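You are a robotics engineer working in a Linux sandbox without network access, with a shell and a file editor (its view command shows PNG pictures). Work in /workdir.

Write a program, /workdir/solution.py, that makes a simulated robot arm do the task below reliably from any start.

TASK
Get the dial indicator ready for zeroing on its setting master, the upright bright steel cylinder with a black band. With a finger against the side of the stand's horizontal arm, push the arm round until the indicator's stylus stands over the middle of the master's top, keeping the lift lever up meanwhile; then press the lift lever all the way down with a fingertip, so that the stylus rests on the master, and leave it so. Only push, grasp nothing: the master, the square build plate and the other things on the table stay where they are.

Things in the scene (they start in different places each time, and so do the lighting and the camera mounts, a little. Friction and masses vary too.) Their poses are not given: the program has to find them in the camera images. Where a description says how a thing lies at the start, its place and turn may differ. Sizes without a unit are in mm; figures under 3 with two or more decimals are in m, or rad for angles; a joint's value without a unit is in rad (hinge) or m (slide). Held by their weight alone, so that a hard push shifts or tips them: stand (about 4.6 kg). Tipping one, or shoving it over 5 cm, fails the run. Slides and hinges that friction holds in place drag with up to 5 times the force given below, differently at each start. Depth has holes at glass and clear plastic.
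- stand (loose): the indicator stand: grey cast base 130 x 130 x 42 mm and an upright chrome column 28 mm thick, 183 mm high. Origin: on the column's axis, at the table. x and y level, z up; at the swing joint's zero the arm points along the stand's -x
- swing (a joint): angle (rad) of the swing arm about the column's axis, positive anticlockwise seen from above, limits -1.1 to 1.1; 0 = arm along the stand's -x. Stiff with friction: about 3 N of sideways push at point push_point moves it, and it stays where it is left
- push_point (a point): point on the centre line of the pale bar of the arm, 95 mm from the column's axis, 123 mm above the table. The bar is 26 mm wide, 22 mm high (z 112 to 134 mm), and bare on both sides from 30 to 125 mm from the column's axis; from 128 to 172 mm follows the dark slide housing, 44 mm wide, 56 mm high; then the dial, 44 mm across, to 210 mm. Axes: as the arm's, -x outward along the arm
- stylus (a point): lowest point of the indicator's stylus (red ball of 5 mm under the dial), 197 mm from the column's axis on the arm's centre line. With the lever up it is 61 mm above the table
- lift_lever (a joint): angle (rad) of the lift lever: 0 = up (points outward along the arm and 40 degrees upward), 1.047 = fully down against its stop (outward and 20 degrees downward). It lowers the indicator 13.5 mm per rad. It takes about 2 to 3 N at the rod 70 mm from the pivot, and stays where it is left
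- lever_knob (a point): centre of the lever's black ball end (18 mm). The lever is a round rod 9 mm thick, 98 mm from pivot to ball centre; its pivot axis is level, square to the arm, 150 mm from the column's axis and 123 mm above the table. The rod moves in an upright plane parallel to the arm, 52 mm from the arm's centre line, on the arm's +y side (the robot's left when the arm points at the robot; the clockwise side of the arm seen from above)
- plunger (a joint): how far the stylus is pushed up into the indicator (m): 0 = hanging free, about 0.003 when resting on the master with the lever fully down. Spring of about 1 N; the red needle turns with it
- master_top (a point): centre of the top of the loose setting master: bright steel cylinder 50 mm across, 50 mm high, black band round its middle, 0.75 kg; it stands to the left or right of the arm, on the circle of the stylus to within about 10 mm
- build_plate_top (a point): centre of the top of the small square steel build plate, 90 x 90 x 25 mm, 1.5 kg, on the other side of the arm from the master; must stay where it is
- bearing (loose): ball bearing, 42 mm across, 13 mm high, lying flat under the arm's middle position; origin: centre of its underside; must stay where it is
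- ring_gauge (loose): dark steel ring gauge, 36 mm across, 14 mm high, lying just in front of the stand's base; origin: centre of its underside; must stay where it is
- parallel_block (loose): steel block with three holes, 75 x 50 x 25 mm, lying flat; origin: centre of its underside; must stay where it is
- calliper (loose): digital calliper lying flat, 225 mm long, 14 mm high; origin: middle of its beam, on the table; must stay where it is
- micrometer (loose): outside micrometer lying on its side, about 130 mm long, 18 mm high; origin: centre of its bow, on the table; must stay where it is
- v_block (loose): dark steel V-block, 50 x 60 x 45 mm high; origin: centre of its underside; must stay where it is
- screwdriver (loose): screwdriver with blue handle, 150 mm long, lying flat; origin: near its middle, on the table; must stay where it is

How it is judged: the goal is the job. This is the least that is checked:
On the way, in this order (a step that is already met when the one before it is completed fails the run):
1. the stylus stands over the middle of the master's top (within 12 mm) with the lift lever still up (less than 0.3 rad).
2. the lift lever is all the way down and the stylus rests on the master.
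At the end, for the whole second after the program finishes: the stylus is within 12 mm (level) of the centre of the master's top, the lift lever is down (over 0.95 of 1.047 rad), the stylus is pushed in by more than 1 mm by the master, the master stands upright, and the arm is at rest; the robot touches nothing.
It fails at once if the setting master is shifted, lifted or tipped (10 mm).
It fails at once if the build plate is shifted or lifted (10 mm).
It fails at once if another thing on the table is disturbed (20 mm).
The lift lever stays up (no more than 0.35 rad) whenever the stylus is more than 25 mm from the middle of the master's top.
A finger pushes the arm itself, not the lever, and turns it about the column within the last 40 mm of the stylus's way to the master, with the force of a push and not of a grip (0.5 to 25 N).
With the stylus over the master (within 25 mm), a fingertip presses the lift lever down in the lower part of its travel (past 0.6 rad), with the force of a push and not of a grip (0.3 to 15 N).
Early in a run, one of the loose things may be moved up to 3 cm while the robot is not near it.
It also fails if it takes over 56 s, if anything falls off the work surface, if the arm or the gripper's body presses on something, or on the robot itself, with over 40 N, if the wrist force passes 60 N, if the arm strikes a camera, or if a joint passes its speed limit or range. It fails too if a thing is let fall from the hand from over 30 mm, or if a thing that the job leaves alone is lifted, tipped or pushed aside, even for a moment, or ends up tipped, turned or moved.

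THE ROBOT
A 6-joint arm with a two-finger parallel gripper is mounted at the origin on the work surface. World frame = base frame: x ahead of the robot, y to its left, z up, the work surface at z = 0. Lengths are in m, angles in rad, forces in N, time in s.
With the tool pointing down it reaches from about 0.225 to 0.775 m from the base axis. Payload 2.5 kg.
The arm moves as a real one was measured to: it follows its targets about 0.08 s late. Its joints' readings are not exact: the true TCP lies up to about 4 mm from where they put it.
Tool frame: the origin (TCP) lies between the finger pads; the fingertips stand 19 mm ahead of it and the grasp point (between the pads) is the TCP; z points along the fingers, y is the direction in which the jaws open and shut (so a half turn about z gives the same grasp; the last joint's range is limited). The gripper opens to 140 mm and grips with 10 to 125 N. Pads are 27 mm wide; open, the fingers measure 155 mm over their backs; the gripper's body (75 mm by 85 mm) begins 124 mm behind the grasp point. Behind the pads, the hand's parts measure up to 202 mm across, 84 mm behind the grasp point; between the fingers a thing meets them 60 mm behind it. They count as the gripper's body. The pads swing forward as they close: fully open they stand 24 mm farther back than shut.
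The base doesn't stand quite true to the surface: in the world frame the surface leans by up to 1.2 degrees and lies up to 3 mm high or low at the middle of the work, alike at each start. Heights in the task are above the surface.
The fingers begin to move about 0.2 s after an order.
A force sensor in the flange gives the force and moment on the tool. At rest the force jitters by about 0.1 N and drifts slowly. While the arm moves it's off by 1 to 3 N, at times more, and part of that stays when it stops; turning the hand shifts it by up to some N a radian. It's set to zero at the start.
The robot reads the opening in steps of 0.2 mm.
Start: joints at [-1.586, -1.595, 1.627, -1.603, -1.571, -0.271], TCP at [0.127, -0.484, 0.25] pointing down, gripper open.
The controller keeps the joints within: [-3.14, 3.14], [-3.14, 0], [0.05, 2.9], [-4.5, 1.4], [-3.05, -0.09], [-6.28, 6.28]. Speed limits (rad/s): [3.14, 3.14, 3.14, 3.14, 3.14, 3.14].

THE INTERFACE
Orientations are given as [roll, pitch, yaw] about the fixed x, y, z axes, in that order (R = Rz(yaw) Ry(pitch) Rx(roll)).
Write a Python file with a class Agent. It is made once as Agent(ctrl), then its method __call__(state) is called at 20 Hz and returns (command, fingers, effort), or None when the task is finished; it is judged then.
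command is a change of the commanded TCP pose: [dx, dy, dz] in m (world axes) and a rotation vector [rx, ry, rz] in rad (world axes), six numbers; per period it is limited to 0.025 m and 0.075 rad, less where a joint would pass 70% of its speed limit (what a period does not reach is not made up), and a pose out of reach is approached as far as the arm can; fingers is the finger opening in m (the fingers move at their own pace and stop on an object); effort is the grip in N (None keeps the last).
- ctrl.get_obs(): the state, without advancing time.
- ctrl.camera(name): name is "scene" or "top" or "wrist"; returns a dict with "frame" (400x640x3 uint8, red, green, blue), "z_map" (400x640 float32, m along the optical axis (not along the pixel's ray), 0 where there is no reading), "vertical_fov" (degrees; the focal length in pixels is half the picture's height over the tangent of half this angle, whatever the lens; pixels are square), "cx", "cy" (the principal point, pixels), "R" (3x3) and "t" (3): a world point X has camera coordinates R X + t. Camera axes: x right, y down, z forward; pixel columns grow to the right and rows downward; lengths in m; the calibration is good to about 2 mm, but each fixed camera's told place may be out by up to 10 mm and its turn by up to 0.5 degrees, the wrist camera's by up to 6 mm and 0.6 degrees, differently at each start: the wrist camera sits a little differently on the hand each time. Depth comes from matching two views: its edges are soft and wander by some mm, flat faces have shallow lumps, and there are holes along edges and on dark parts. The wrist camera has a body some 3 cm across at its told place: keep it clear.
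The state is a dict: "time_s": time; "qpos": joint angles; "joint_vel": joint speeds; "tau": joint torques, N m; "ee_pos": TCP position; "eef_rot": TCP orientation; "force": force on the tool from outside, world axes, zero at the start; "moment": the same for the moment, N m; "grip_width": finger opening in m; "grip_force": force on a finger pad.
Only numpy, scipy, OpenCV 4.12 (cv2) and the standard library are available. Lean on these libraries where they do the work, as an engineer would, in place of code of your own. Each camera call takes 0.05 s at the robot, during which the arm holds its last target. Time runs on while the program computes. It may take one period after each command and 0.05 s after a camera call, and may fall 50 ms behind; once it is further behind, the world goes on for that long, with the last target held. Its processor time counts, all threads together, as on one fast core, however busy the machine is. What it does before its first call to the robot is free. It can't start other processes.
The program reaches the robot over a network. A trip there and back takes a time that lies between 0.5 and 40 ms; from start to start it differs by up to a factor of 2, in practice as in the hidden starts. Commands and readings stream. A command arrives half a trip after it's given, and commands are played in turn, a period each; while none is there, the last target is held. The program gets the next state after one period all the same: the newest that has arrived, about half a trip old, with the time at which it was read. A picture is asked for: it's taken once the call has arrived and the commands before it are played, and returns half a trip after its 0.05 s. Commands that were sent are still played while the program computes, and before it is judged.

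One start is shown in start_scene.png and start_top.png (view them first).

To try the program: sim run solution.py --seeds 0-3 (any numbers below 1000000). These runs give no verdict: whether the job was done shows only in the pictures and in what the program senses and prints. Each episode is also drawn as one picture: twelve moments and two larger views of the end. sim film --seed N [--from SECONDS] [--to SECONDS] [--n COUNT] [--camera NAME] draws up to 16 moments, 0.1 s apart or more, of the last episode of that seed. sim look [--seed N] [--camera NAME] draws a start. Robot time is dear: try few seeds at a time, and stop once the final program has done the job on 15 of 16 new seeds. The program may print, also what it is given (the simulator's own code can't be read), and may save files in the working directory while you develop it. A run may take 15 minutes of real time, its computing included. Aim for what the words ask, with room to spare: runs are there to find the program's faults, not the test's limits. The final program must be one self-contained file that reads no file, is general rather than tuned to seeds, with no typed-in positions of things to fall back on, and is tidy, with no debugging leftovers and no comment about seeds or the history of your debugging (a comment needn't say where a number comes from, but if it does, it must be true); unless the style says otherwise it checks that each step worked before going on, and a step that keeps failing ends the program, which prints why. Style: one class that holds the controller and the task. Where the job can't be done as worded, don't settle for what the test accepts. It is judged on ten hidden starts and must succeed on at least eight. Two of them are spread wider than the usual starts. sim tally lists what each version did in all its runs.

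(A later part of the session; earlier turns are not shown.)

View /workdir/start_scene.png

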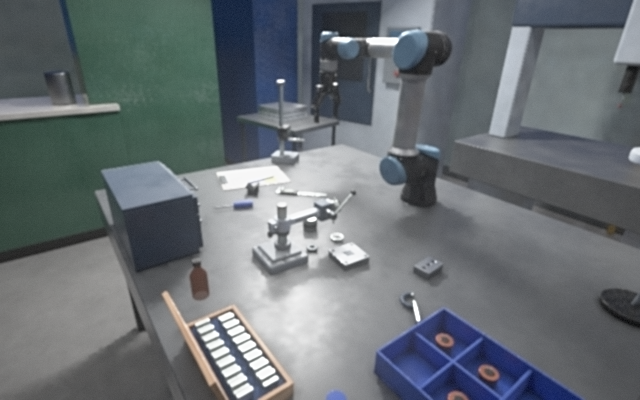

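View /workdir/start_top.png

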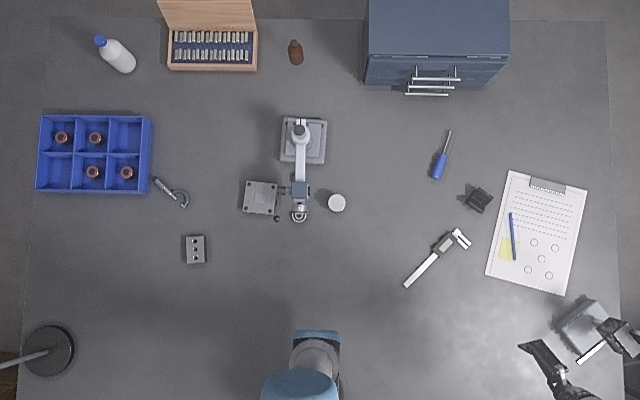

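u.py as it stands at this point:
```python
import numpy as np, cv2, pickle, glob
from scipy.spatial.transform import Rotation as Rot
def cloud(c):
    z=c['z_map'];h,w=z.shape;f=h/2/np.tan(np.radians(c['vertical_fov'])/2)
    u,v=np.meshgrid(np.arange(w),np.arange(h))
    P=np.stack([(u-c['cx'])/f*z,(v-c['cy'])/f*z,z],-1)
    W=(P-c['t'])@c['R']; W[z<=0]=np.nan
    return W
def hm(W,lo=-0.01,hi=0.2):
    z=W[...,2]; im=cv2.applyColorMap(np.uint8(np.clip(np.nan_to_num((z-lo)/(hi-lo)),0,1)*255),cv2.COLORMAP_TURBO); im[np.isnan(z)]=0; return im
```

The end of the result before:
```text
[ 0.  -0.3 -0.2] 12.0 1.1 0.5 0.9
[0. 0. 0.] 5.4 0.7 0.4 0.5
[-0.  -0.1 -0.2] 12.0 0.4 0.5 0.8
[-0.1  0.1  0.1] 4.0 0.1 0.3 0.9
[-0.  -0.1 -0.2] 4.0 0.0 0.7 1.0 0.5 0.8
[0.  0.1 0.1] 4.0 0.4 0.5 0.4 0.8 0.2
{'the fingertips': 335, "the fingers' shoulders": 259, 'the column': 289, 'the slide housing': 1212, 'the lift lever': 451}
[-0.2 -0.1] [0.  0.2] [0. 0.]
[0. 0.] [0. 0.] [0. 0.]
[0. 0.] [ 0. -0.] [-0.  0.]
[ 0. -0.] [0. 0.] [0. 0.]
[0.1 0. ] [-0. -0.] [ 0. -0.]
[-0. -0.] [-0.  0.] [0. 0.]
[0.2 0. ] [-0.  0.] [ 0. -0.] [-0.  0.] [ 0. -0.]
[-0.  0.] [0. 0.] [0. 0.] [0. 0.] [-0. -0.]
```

```bash
cd /workdir; sed -n 1,260p solution.py; sim run solution.py --seeds 100-107
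```

```text
"""Swing a dial indicator over its setting master and lower it with the lift lever.

The top camera finds the stand, the wrist camera measures it. The shut fingers
push the side of the bar, then press the lever's ball down along its arc.

Things are measured in table coordinates: x and y of a point's foot on the table,
and its height above the table. Arm coordinates are: out along the stand's arm
from the column, sideways (positive anticlockwise from above), and height.
"""
import cv2
import numpy as np
from scipy import ndimage
from scipy.optimize import least_squares
from scipy.spatial.transform import Rotation

PERIOD = 0.05
TIME_LIMIT = 54.0

# The stand and the master
COLUMN_TOP = 0.183
BAR_TOP = 0.134
BAR_HALF_WIDTH = 0.013
HOUSING_OUT = 0.150
HOUSING_TOP = 0.151
STYLUS_OUT = 0.197
PIVOT_OUT = 0.150
PIVOT_HEIGHT = 0.123
LEVER_SIDE = -0.052
LEVER_LENGTH = 0.098
LEVER_UP_SLOPE = np.radians(40)
LEVER_TRAVEL = 1.047
KNOB_RADIUS = 0.009
MASTER_RADIUS = 0.025
MASTER_TOP = 0.050

# The hand; tool coordinates with the fingers shut
OPEN, SHUT = 0.140, 0.0
GRIP_EFFORT = 40.0
TIP_AHEAD = 0.019
TIP_HALF_WIDTH = 0.0135
TIP_HALF_THICKNESS = 0.0075
SHOULDER_Z = -0.063         # the ledge on each finger's back, behind the pad

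# The job
SURVEY_SPOT = (0.225, 0.02, 0.32)   # TCP in arm coordinates
SURVEY_TILT = 0.3
CLEAR_HEIGHT = 0.220        # fingertips pass over the column and the raised lever
PUSH_OUT = 0.100
PUSH_HEIGHT = 0.112
PUSH_GAP = 0.012
PUSH_SPEED = 0.025
PUSH_FORCE_LIMIT = 23.0
PUSH_YIELD = 0.0004         # m/s per N of drag along the bar's side
ALIGN_TOLERANCE = 0.003     # along the stylus's circle
CENTRE_TOLERANCE = 0.014    # 12 mm and the error of measuring it
PRESS_SPEED = 0.035
CREEP_SPEED = 0.005
PRESS_FORCE_LIMIT = 18.0
STOP_FORCE_RISE = 2.5
LEVER_UP_BELOW = 0.3
LEVER_DOWN_ABOVE = 0.99


class Agent:
    """Controller and task. Each step is a generator of one command per period."""

    def __init__(self, ctrl):
        self.ctrl = ctrl
        self.state = None
        self.steps = self.run()
        self.fingers = OPEN
        self.position = None             # commanded TCP position
        self.yaw = self.tilt = 0.0       # commanded turn of the hand
        self.plane = None                # table: z = a x + b y + c
        self.camera_error = np.zeros(3)  # of the wrist camera's points, in tool axes
        self.column = None               # column's axis, x and y
        self.heading = None              # direction in which the stand's arm points
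        self.lever = None                # lift lever's angle
        self.master = None               # master's centre, x and y

    def __call__(self, state):
        self.state = state
        if state["time_s"] > TIME_LIMIT:
            print("Stopped: out of time")
            return None
        return next(self.steps, None)

    # ------------------------------------------------------------------ task

    def run(self):
        self.position = np.array(self.state["ee_pos"], float)
        self.yaw = float(self.state["eef_rot"][2])
        try:
            yield from self.set_fingers(SHUT)
            yield from self.attempt(self.calibrate_camera)
            yield from self.attempt(self.find_stand)
            yield from self.survey()
            yield from self.align_arm()
            yield from self.lower_lever()
            print(f"Done: stylus {1000 * self.stylus_miss():.1f} mm from the master's centre, "
                  f"lever at {self.lever:.2f} rad")
        except RuntimeError as reason:
            print(f"Stopped: {reason}")
            yield from self.rise()

    def attempt(self, measure, tries=4):
        """Repeat a measurement until it succeeds."""
        for _ in range(tries - 1):
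            try:
                return measure()
            except RuntimeError:
                yield from self.hold(0.2)
        return measure()

    def survey(self):
        """Measure the stand and the master from the front, looking in under the dial."""
        self.fingers = OPEN
        for _ in range(2):
            spot = self.to_world(self.from_arm(*SURVEY_SPOT))
            yield from self.move(spot, self.heading, SURVEY_TILT)
            yield from self.set_fingers(OPEN)
            yield from self.attempt(self.measure_scene)
            if np.linalg.norm(self.to_world(self.from_arm(*SURVEY_SPOT)) - spot) < 0.03:
                break

    def align_arm(self):
        """Push the arm until a survey shows the stylus over the master's middle."""
        for _ in range(3):
            if self.lever > LEVER_UP_BELOW:
                raise RuntimeError("the lift lever is not up")
            yield from self.push_arm()
            yield from self.survey()
            if abs(self.swing_error()) * STYLUS_OUT < ALIGN_TOLERANCE:
                break
        if self.stylus_miss() > CENTRE_TOLERANCE:
            raise RuntimeError(f"the stylus stays {1000 * self.stylus_miss():.0f} mm "
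                               "from the master's centre")

    def push_arm(self):
        """Lower the shut fingers beside the bar, push it to the master and withdraw."""
        sense = np.sign(self.swing_error())
        goal = self.heading + self.swing_error()
        self.fingers = SHUT
        yield from self.move(self.beside_bar(self.heading, sense, PUSH_GAP, CLEAR_HEIGHT), self.heading)
        yield from self.set_fingers(SHUT)
        try:
            if abs((yield from self.attempt(self.measure_heading)) - self.heading) > 0.05:
                raise RuntimeError("the arm is not where the survey saw it")
            yield from self.move(self.beside_bar(self.heading, sense, PUSH_GAP), self.heading,
                                 speed=0.12, force_limit=10.0)
            yield from self.push_to(goal, sense)
        except RuntimeError as reason:
            print(f"Push broken off: {reason}")
        away = sense * PUSH_GAP * np.array([np.sin(self.yaw), -np.cos(self.yaw), 0.0])
        yield from self.move(self.position + away, self.yaw, speed=0.04, settle=False)
        yield from self.rise()

    def push_to(self, goal, sense):
        """Sweep the finger round the column: most of the way, then by what close views show is left."""
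        bias = (yield from self.attempt(self.measure_heading)) - self.heading
        zero = yield from self.read_force()
        start = self.heading - sense * 0.004 / PUSH_OUT
        yield from self.move(self.beside_bar(start, sense), start, speed=0.04, settle=False)
        advance, speed = max(sense * (goal - start) - 0.04, 0.0), PUSH_SPEED
        give = np.zeros(3)
        for _ in range(8):
            start = self.yaw
            for share in self.profile(advance * PUSH_OUT / speed):
                yaw = start + sense * share * advance
                hand = self.hand_rotation(yaw)
                drag = hand.inv().apply(self.state["force"] - zero) * [1, 0, 1]
                give = np.clip(give + PUSH_YIELD * PERIOD * drag, -0.003, 0.003)
                yield self.command(self.beside_bar(yaw, sense) + hand.apply(give), yaw)
                self.check_force(zero, PUSH_FORCE_LIMIT)
            yield from self.hold(0.25)
            self.heading = (yield from self.attempt(self.measure_heading)) - bias
            advance, speed = sense * (goal - self.heading), PUSH_SPEED / 3
            if advance * STYLUS_OUT < 0.001:
                return
            if advance > 0.15:
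                break
        raise RuntimeError("the arm does not follow the finger")

    def lower_lever(self):
        """Press the lever until a survey shows it down, the stylus still over the master."""
        for _ in range(3):
            yield from self.press_lever()
            yield from self.survey()
            if self.stylus_miss() > CENTRE_TOLERANCE:
                raise RuntimeError("the arm swung off the master while the lever was pressed")
            if self.lever > LEVER_DOWN_ABOVE:
                return
        raise RuntimeError(f"the lift lever stays at {self.lever:.2f} rad")

    def press_lever(self):
        """Look at the lever's ball from close by, press it down and withdraw."""
        self.fingers = SHUT
        viewpoint = self.from_arm(self.knob_at(self.lever)[0] - 0.035, LEVER_SIDE, CLEAR_HEIGHT)
        yield from self.move(self.tcp_for_tip(viewpoint), self.heading)
        yield from self.set_fingers(SHUT)
        try:
            shift = yield from self.attempt(self.measure_knob_shift)
            yield from self.press_to_stop(shift)
        except RuntimeError as reason:
            print(f"Press broken off: {reason}")
        yield from self.rise()

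    def press_to_stop(self, shift):
        """Roll the ball down its arc under the fingertips; creep the last bit until the stop is felt."""
        def on_knob(angle, above=0.0):
            rolled = KNOB_RADIUS * (angle - LEVER_TRAVEL / 2)
            tip = self.knob_at(angle) + shift + [rolled, 0.0, KNOB_RADIUS + above]
            return self.tcp_for_tip(self.from_arm(*tip))

        start = min(self.lever, LEVER_TRAVEL)
        yield from self.move(on_knob(start, 0.020), self.heading, speed=0.1, settle=False)
        yield from self.move(on_knob(start, 0.008), self.heading, speed=0.05)
        zero = yield from self.read_force()
        yield from self.move(on_knob(start), self.heading, speed=0.02, settle=False)

        near_stop = max(LEVER_TRAVEL - 0.12, start)
        for share in self.profile((near_stop - start) * LEVER_LENGTH / PRESS_SPEED):
            yield self.command(on_knob(start + share * (near_stop - start)), self.heading)
            self.check_force(zero, PRESS_FORCE_LIMIT)

        drag = []
        for angle in np.arange(near_stop, LEVER_TRAVEL + 0.05, CREEP_SPEED * PERIOD / LEVER_LENGTH):
            yield self.command(on_knob(angle), self.heading)
            self.check_force(zero, PRESS_FORCE_LIMIT)
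            drag.append(self.state["force"][2])
            if len(drag) > 10 and drag[-1] > np.median(drag[5:]) + STOP_FORCE_RISE:
                return
        raise RuntimeError("the lever's stop was not felt")

    def swing_error(self):
        out, side, _ = self.to_arm(np.append(self.master, 0.0))
        return np.arctan2(side, out)

    def stylus_miss(self):
        return np.linalg.norm(self.from_arm(STYLUS_OUT, 0.0, 0.0)[:2] - self.master)

    # ---------------------------------------------------------------- motion

    def command(self, position, yaw, tilt=0.0):
        """The command that takes the commanded pose to this one."""
        turn = self.hand_rotation(yaw, tilt) * self.hand_rotation(self.yaw, self.tilt).inv()
        change = np.concatenate([position - self.position, turn.as_rotvec()])
        self.position, self.yaw, self.tilt = position, yaw, tilt
        return change, self.fingers, GRIP_EFFORT

    def hold(self, seconds):
        for _ in range(round(seconds / PERIOD)):
            yield np.zeros(6), self.fingers, GRIP_EFFORT

    @staticmethod
    def profile(seconds):
        """Share of the way at each period, easing in and out."""
        count = max(int(np.ceil(seconds / PERIOD)), 4)
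        middles = (np.arange(count) + 0.5) / count
        ease = min(0.5, 8 / count)
seed 100: ran (24.57 s)
  peaks (forces smoothed over 0.04 s; joint_speed as a share of its limit): {'wrist_N': 6.92, 'joint_speed': 0.41}
  printed:
    Done: stylus 2.1 mm from the master's centre, lever at 1.06 rad
seed 101: ran (25.74 s, 0.05 s of it while the program computed)
  peaks (forces smoothed over 0.04 s; joint_speed as a share of its limit): {'wrist_N': 7.57, 'joint_speed': 0.43}
  printed:
    Done: stylus 1.3 mm from the master's centre, lever at 1.07 rad
seed 102: ran (23.82 s, 0.15 s of it while the program computed)
  peaks (forces smoothed over 0.04 s; joint_speed as a share of its limit): {'wrist_N': 9.56, 'joint_speed': 0.4}
  printed:
    Done: stylus 2.7 mm from the master's centre, lever at 1.06 rad
seed 103: ran (24.12 s, 0.29 s of it while the program computed)
  peaks (forces smoothed over 0.04 s; joint_speed as a share of its limit): {'wrist_N': 6.35, 'joint_speed': 0.39}
  printed:
    Done: stylus 3.6 mm from the master's centre, lever at 1.06 rad
seed 104: ran (31.92 s)
  peaks (forces smoothed over 0.04 s; joint_speed as a share of its limit): {'wrist_N': 10.65, 'joint_speed': 0.45}
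  printed:
    Done: stylus 1.4 mm from the master's centre, lever at 1.08 rad
seed 105: ran (25.79 s, 0.07 s of it while the program computed)
  peaks (forces smoothed over 0.04 s; joint_speed as a share of its limit): {'wrist_N': 6.48, 'joint_speed': 0.39}
  printed:
    Done: stylus 2.1 mm from the master's centre, lever at 1.06 rad
seed 106: ran (24.58 s, 0.21 s of it while the program computed)
  peaks (forces smoothed over 0.04 s; joint_speed as a share of its limit): {'wrist_N': 6.37, 'joint_speed': 0.41}
  printed:
    Done: stylus 3.5 mm from the master's centre, lever at 1.06 rad
seed 107: ran (32.82 s, 0.19 s of it while the program computed)
  peaks (forces smoothed over 0.04 s; joint_speed as a share of its limit): {'wrist_N': 8.56, 'joint_speed': 0.42}
  printed:
    Done: stylus 2.4 mm from the master's centre, lever at 1.06 rad
seed 100 drawn, picture: /workdir/pics/film_21_100.png
seed 101 drawn, picture: /workdir/pics/film_21_101.png
seed 102 drawn, picture: /workdir/pics/film_21_102.png
seed 103 drawn, picture: /workdir/pics/film_21_103.png
seed 104 drawn, picture: /workdir/pics/film_21_104.png
seed 105 drawn, picture: /workdir/pics/film_21_105.png
seed 106 drawn, picture: /workdir/pics/film_21_106.png
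seed 107 drawn, picture: /workdir/pics/film_21_107.png
8 run
```

```bash
cd /workdir; cat > ends.py <<'E'
import cv2,numpy as np,sys,glob,os
ims=[]
for s in range(int(sys.argv[1]),int(sys.argv[2])+1):
    im=cv2.imread(max(glob.glob(f'pics/film_*_{s}.png'),key=os.path.getmtime))[740:1000,200:480];im=cv2.resize(im,None,fx=1.6,fy=1.6,interpolation=cv2.INTER_CUBIC)
    cv2.putText(im,str(s),(5,20),0,.7,(0,255,255),2);ims.append(im)
cv2.imwrite('m.png',np.vstack([np.hstack(ims[i:i+4]) for i in range(0,len(ims),4)]))
E
python3 ends.py 100 107; sim film --seed 104 --camera wrist --from 4 --to 24 --n 16; sim film --seed 107 --camera wrist --from 4 --to 24 --n 16
```

View /workdir/m.png

```text
picture: /workdir/pics/part_0_104.png
picture: /workdir/pics/part_1_107.png
```

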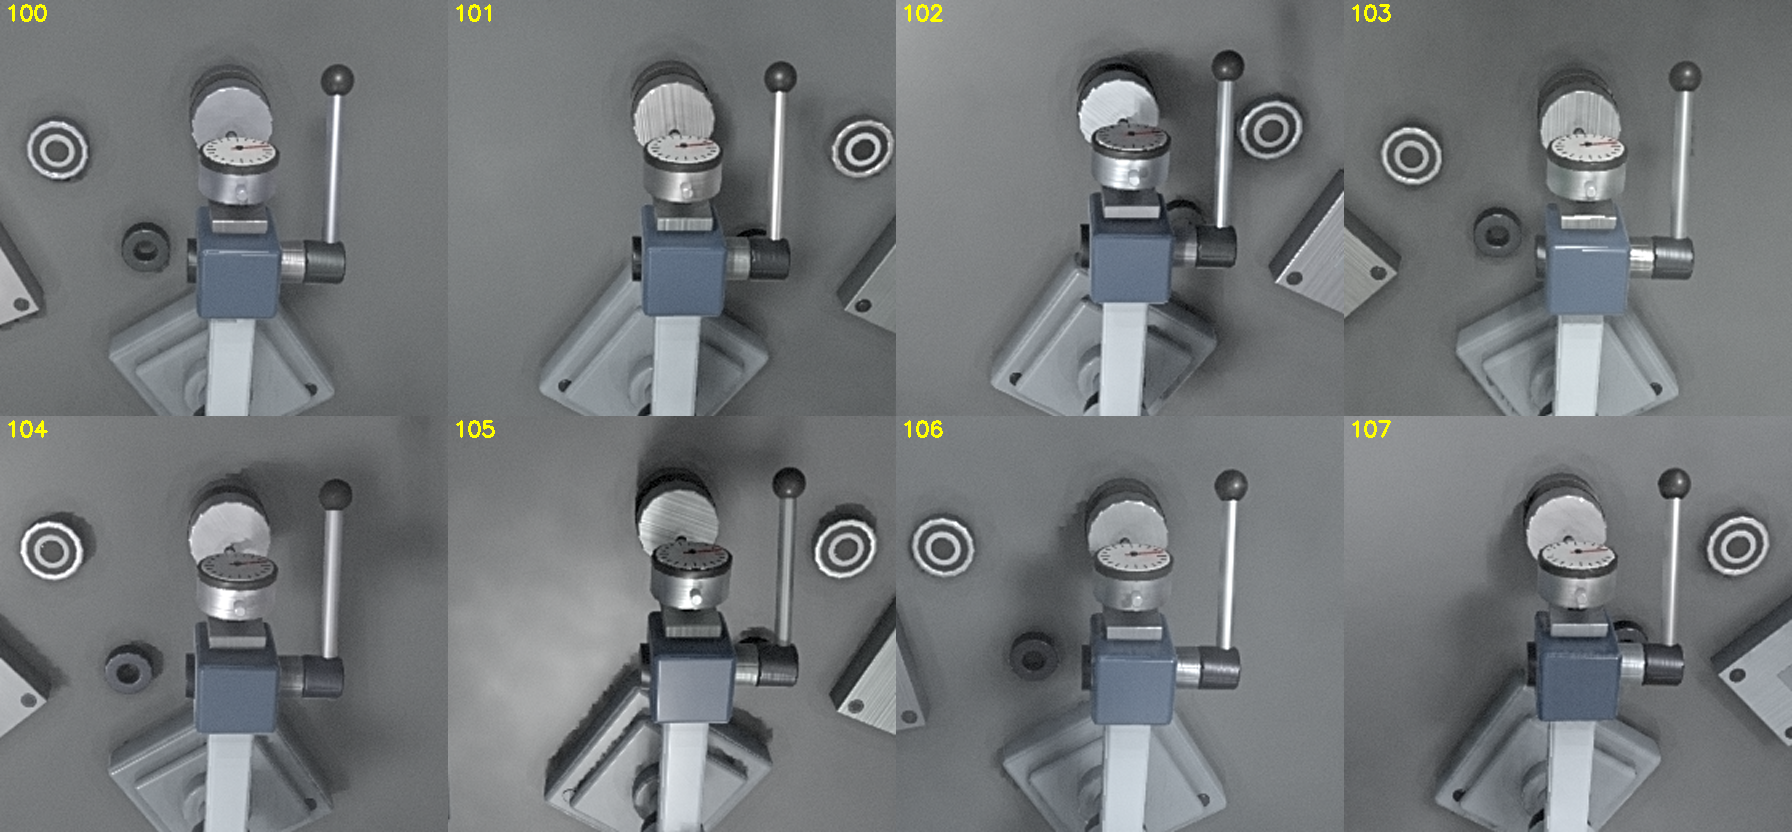

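View /workdir/pics/part_0_104.png

View /workdir/pics/part_1_107.png

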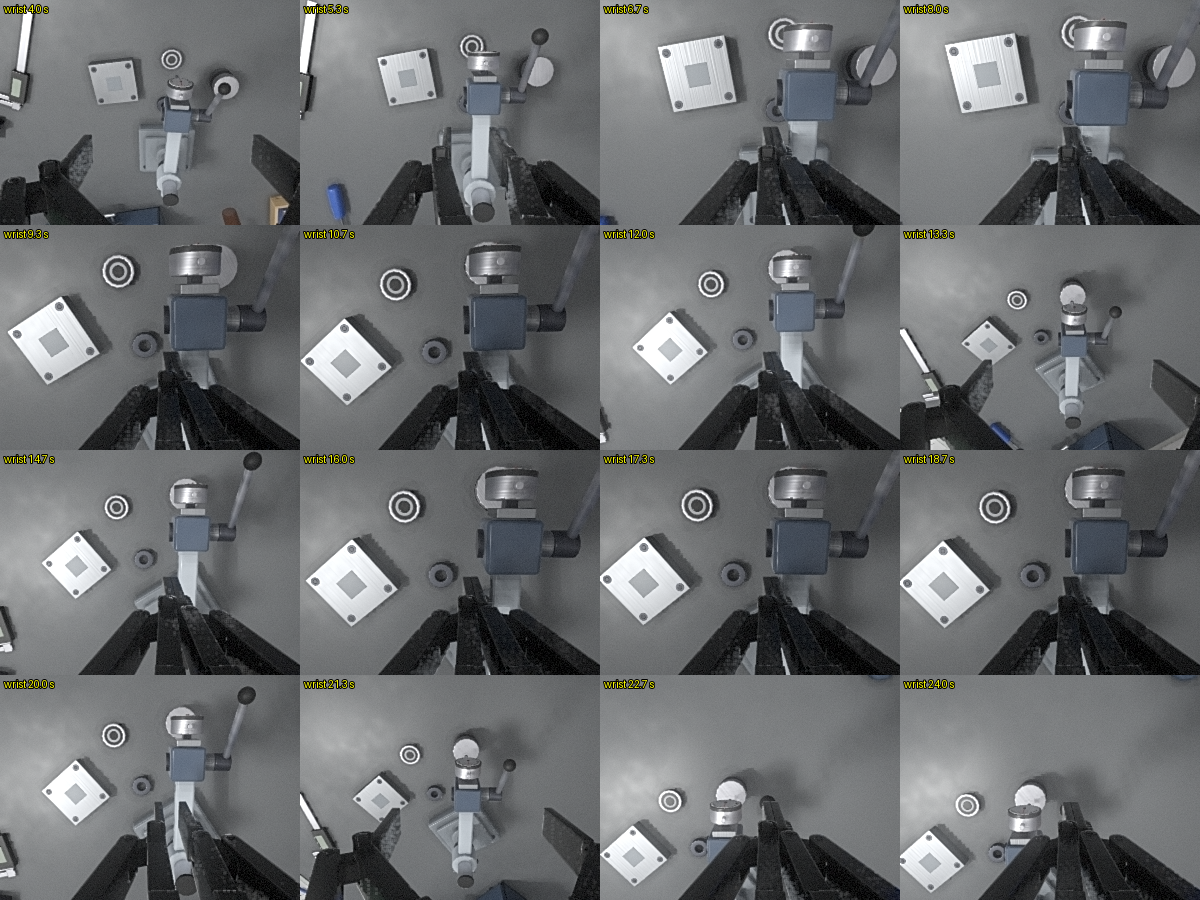

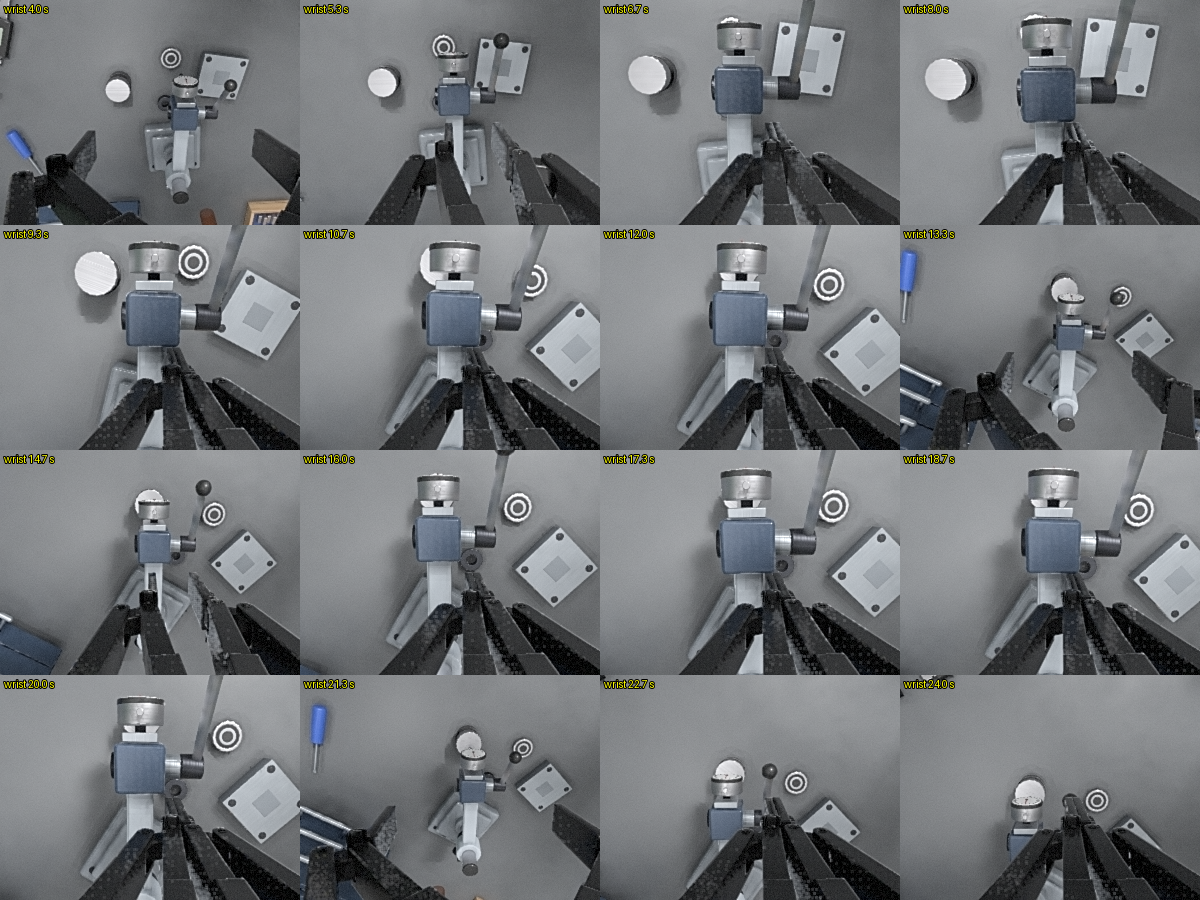

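```bash
cd /workdir; cat > occ.py <<'E'
from u import *
import solution as S
class C:
    def camera(s,n): return s.shot
errs=[];fail=0
for f in sorted(glob.glob('d/r_*'))[2:]:
    d=pickle.load(open(f,'rb'));c=C();a=S.Agent(c)
    e=[e for e in d['ev'] if e['n']=='measure_scene'][0];c.shot=d['shots'][e['i']];a.measure_scene();m=a.master.copy()
    P=a.table_points('wrist');A=a.to_arm(P)
    if a.swing_error()<0: continue
    lev=(P[...,2]>.1)&(P[...,2]<.2)&(abs(A[...,1]+.052)<.02)&(A[...,0]>.165);lev=cv2.dilate(np.uint8(lev),np.ones((3,3)))>0
    k=np.argwhere(lev&(P[...,2]>.187)).mean(0);mc=np.argwhere((np.linalg.norm(P[...,:2]-m,axis=-1)<.02)&(P[...,2]>.045)).mean(0);ij=np.argwhere(lev)
    for di in range(-30,31,10):
        for dj in range(-24,25,8):
            Q=P.copy();t=ij+np.round(mc-k+[di,dj]).astype(int);Q[t[:,0],t[:,1]]=P[ij[:,0],ij[:,1]]
            try: a.find_master(Q);errs.append(np.linalg.norm(a.master-m))
            except RuntimeError: fail+=1
print(len(errs),fail,np.percentile(errs,[50,95,100])*1e3)
E
python3 occ.py; sim run solution.py --seeds 108-115 | grep -v drawn; python3 ends.py 108 115; sim tally
```

View /workdir/m.png

```text
196 0 [0.82857459 1.45273504 2.14529478]
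seed 108: ran (32.06 s, 0.17 s of it while the program computed)
  peaks (forces smoothed over 0.04 s; joint_speed as a share of its limit): {'wrist_N': 8.48, 'joint_speed': 0.35}
  printed:
    Done: stylus 6.0 mm from the master's centre, lever at 1.06 rad
seed 109: ran (32.22 s)
  peaks (forces smoothed over 0.04 s; joint_speed as a share of its limit): {'wrist_N': 9.41, 'joint_speed': 0.38}
  printed:
    Done: stylus 2.0 mm from the master's centre, lever at 1.05 rad
seed 110: ran (32.07 s)
  peaks (forces smoothed over 0.04 s; joint_speed as a share of its limit): {'wrist_N': 5.7, 'joint_speed': 0.35}
  printed:
    Done: stylus 4.1 mm from the master's centre, lever at 1.06 rad
seed 111: ran (24.74 s, 0.21 s of it while the program computed)
  peaks (forces smoothed over 0.04 s; joint_speed as a share of its limit): {'wrist_N': 8.68, 'joint_speed': 0.45}
  printed:
    Done: stylus 3.5 mm from the master's centre, lever at 1.06 rad
seed 112: ran (25.57 s)
  peaks (forces smoothed over 0.04 s; joint_speed as a share of its limit): {'wrist_N': 6.59, 'joint_speed': 0.38}
  printed:
    Done: stylus 2.4 mm from the master's centre, lever at 1.05 rad
seed 113: ran (25.67 s, 0.07 s of it while the program computed)
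  peaks (forces smoothed over 0.04 s; joint_speed as a share of its limit): {'wrist_N': 10.11, 'joint_speed': 0.4}
  printed:
    Done: stylus 0.8 mm from the master's centre, lever at 1.06 rad
seed 114: ran (32.84 s)
  peaks (forces smoothed over 0.04 s; joint_speed as a share of its limit): {'wrist_N': 10.36, 'joint_speed': 0.41}
  printed:
    Done: stylus 2.5 mm from the master's centre, lever at 1.08 rad
seed 115: ran (32.85 s, 0.05 s of it while the program computed)
  peaks (forces smoothed over 0.04 s; joint_speed as a share of its limit): {'wrist_N': 9.17, 'joint_speed': 0.35}
  printed:
    Done: stylus 2.0 mm from the master's centre, lever at 1.08 rad
8 run
version 1, probe0.py: 2 runs, on seeds 1-2; peak wrist force 0 N, highest fall 0 mm, largest shift of a thing to be left alone 0 mm
version 2, probe1.py: 3 runs, on seeds 1-3; peak wrist force 1 N, highest fall 0 mm, largest shift of a thing to be left alone 0 mm
version 3, dev.py: 2 runs, on seeds 1-2; peak wrist force 13 N, highest fall 0 mm, largest shift of a thing to be left alone 0 mm
version 4, dev.py: 4 runs, on seeds 3-6; peak wrist force 8 N, highest fall 0 mm, largest shift of a thing to be left alone 0 mm
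version 5, dev.py: 2 runs, on seeds 7-8; peak wrist force 8 N, highest fall 0 mm, largest shift of a thing to be left alone 0 mm
version 6, solution.py as it stands: 16 runs, on seeds 100-115; peak wrist force 11 N, highest fall 0 mm, largest shift of a thing to be left alone 0 mm
```

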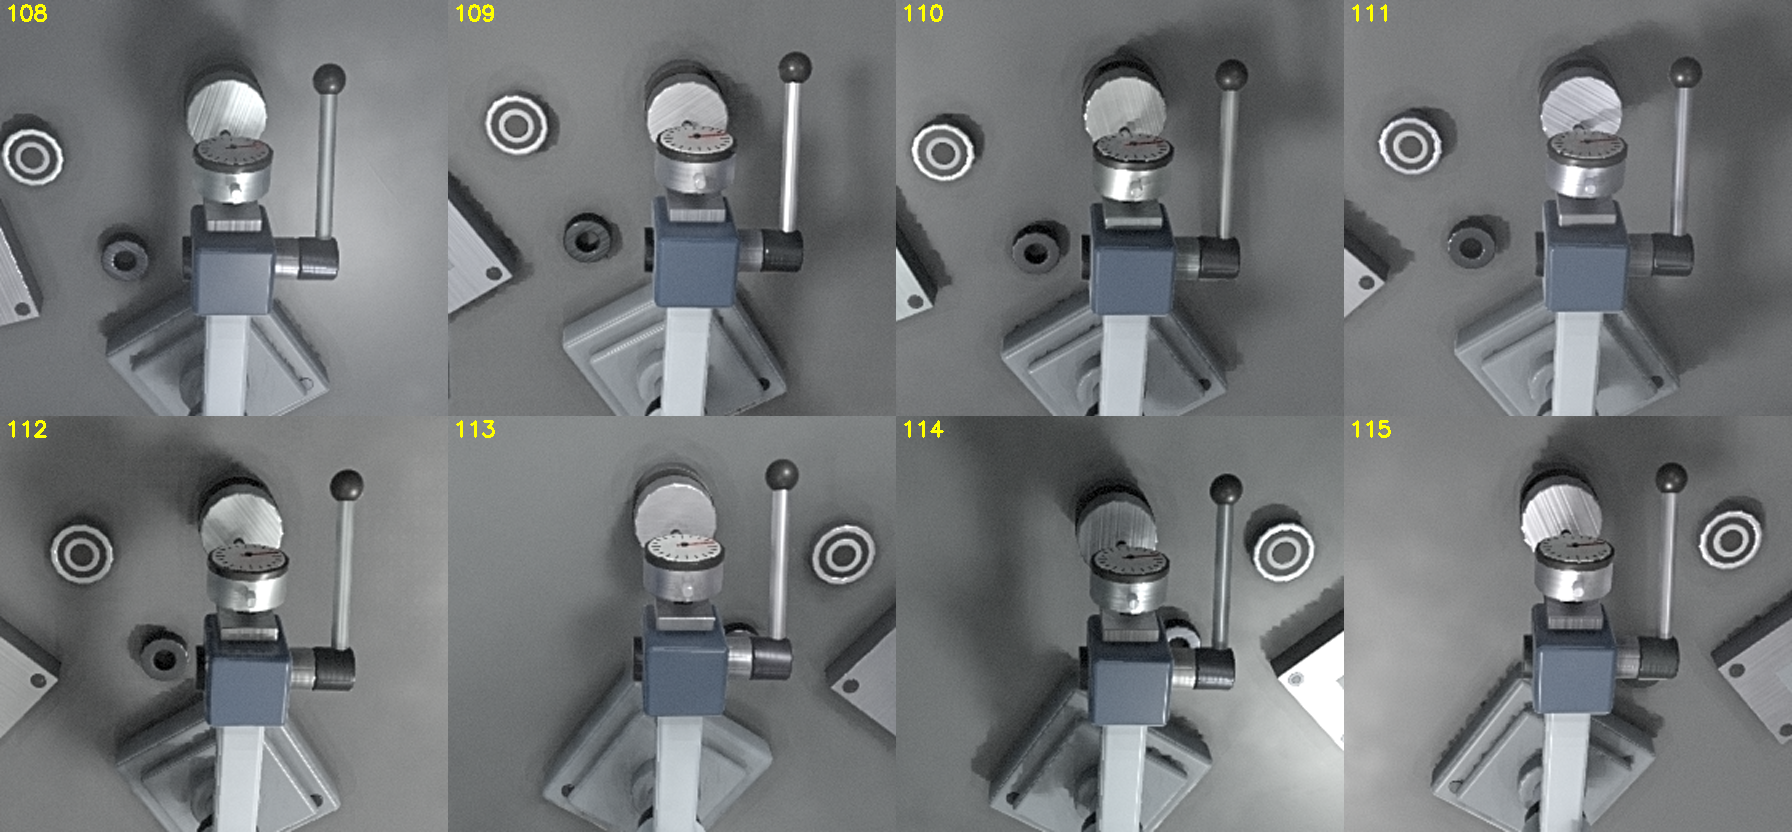

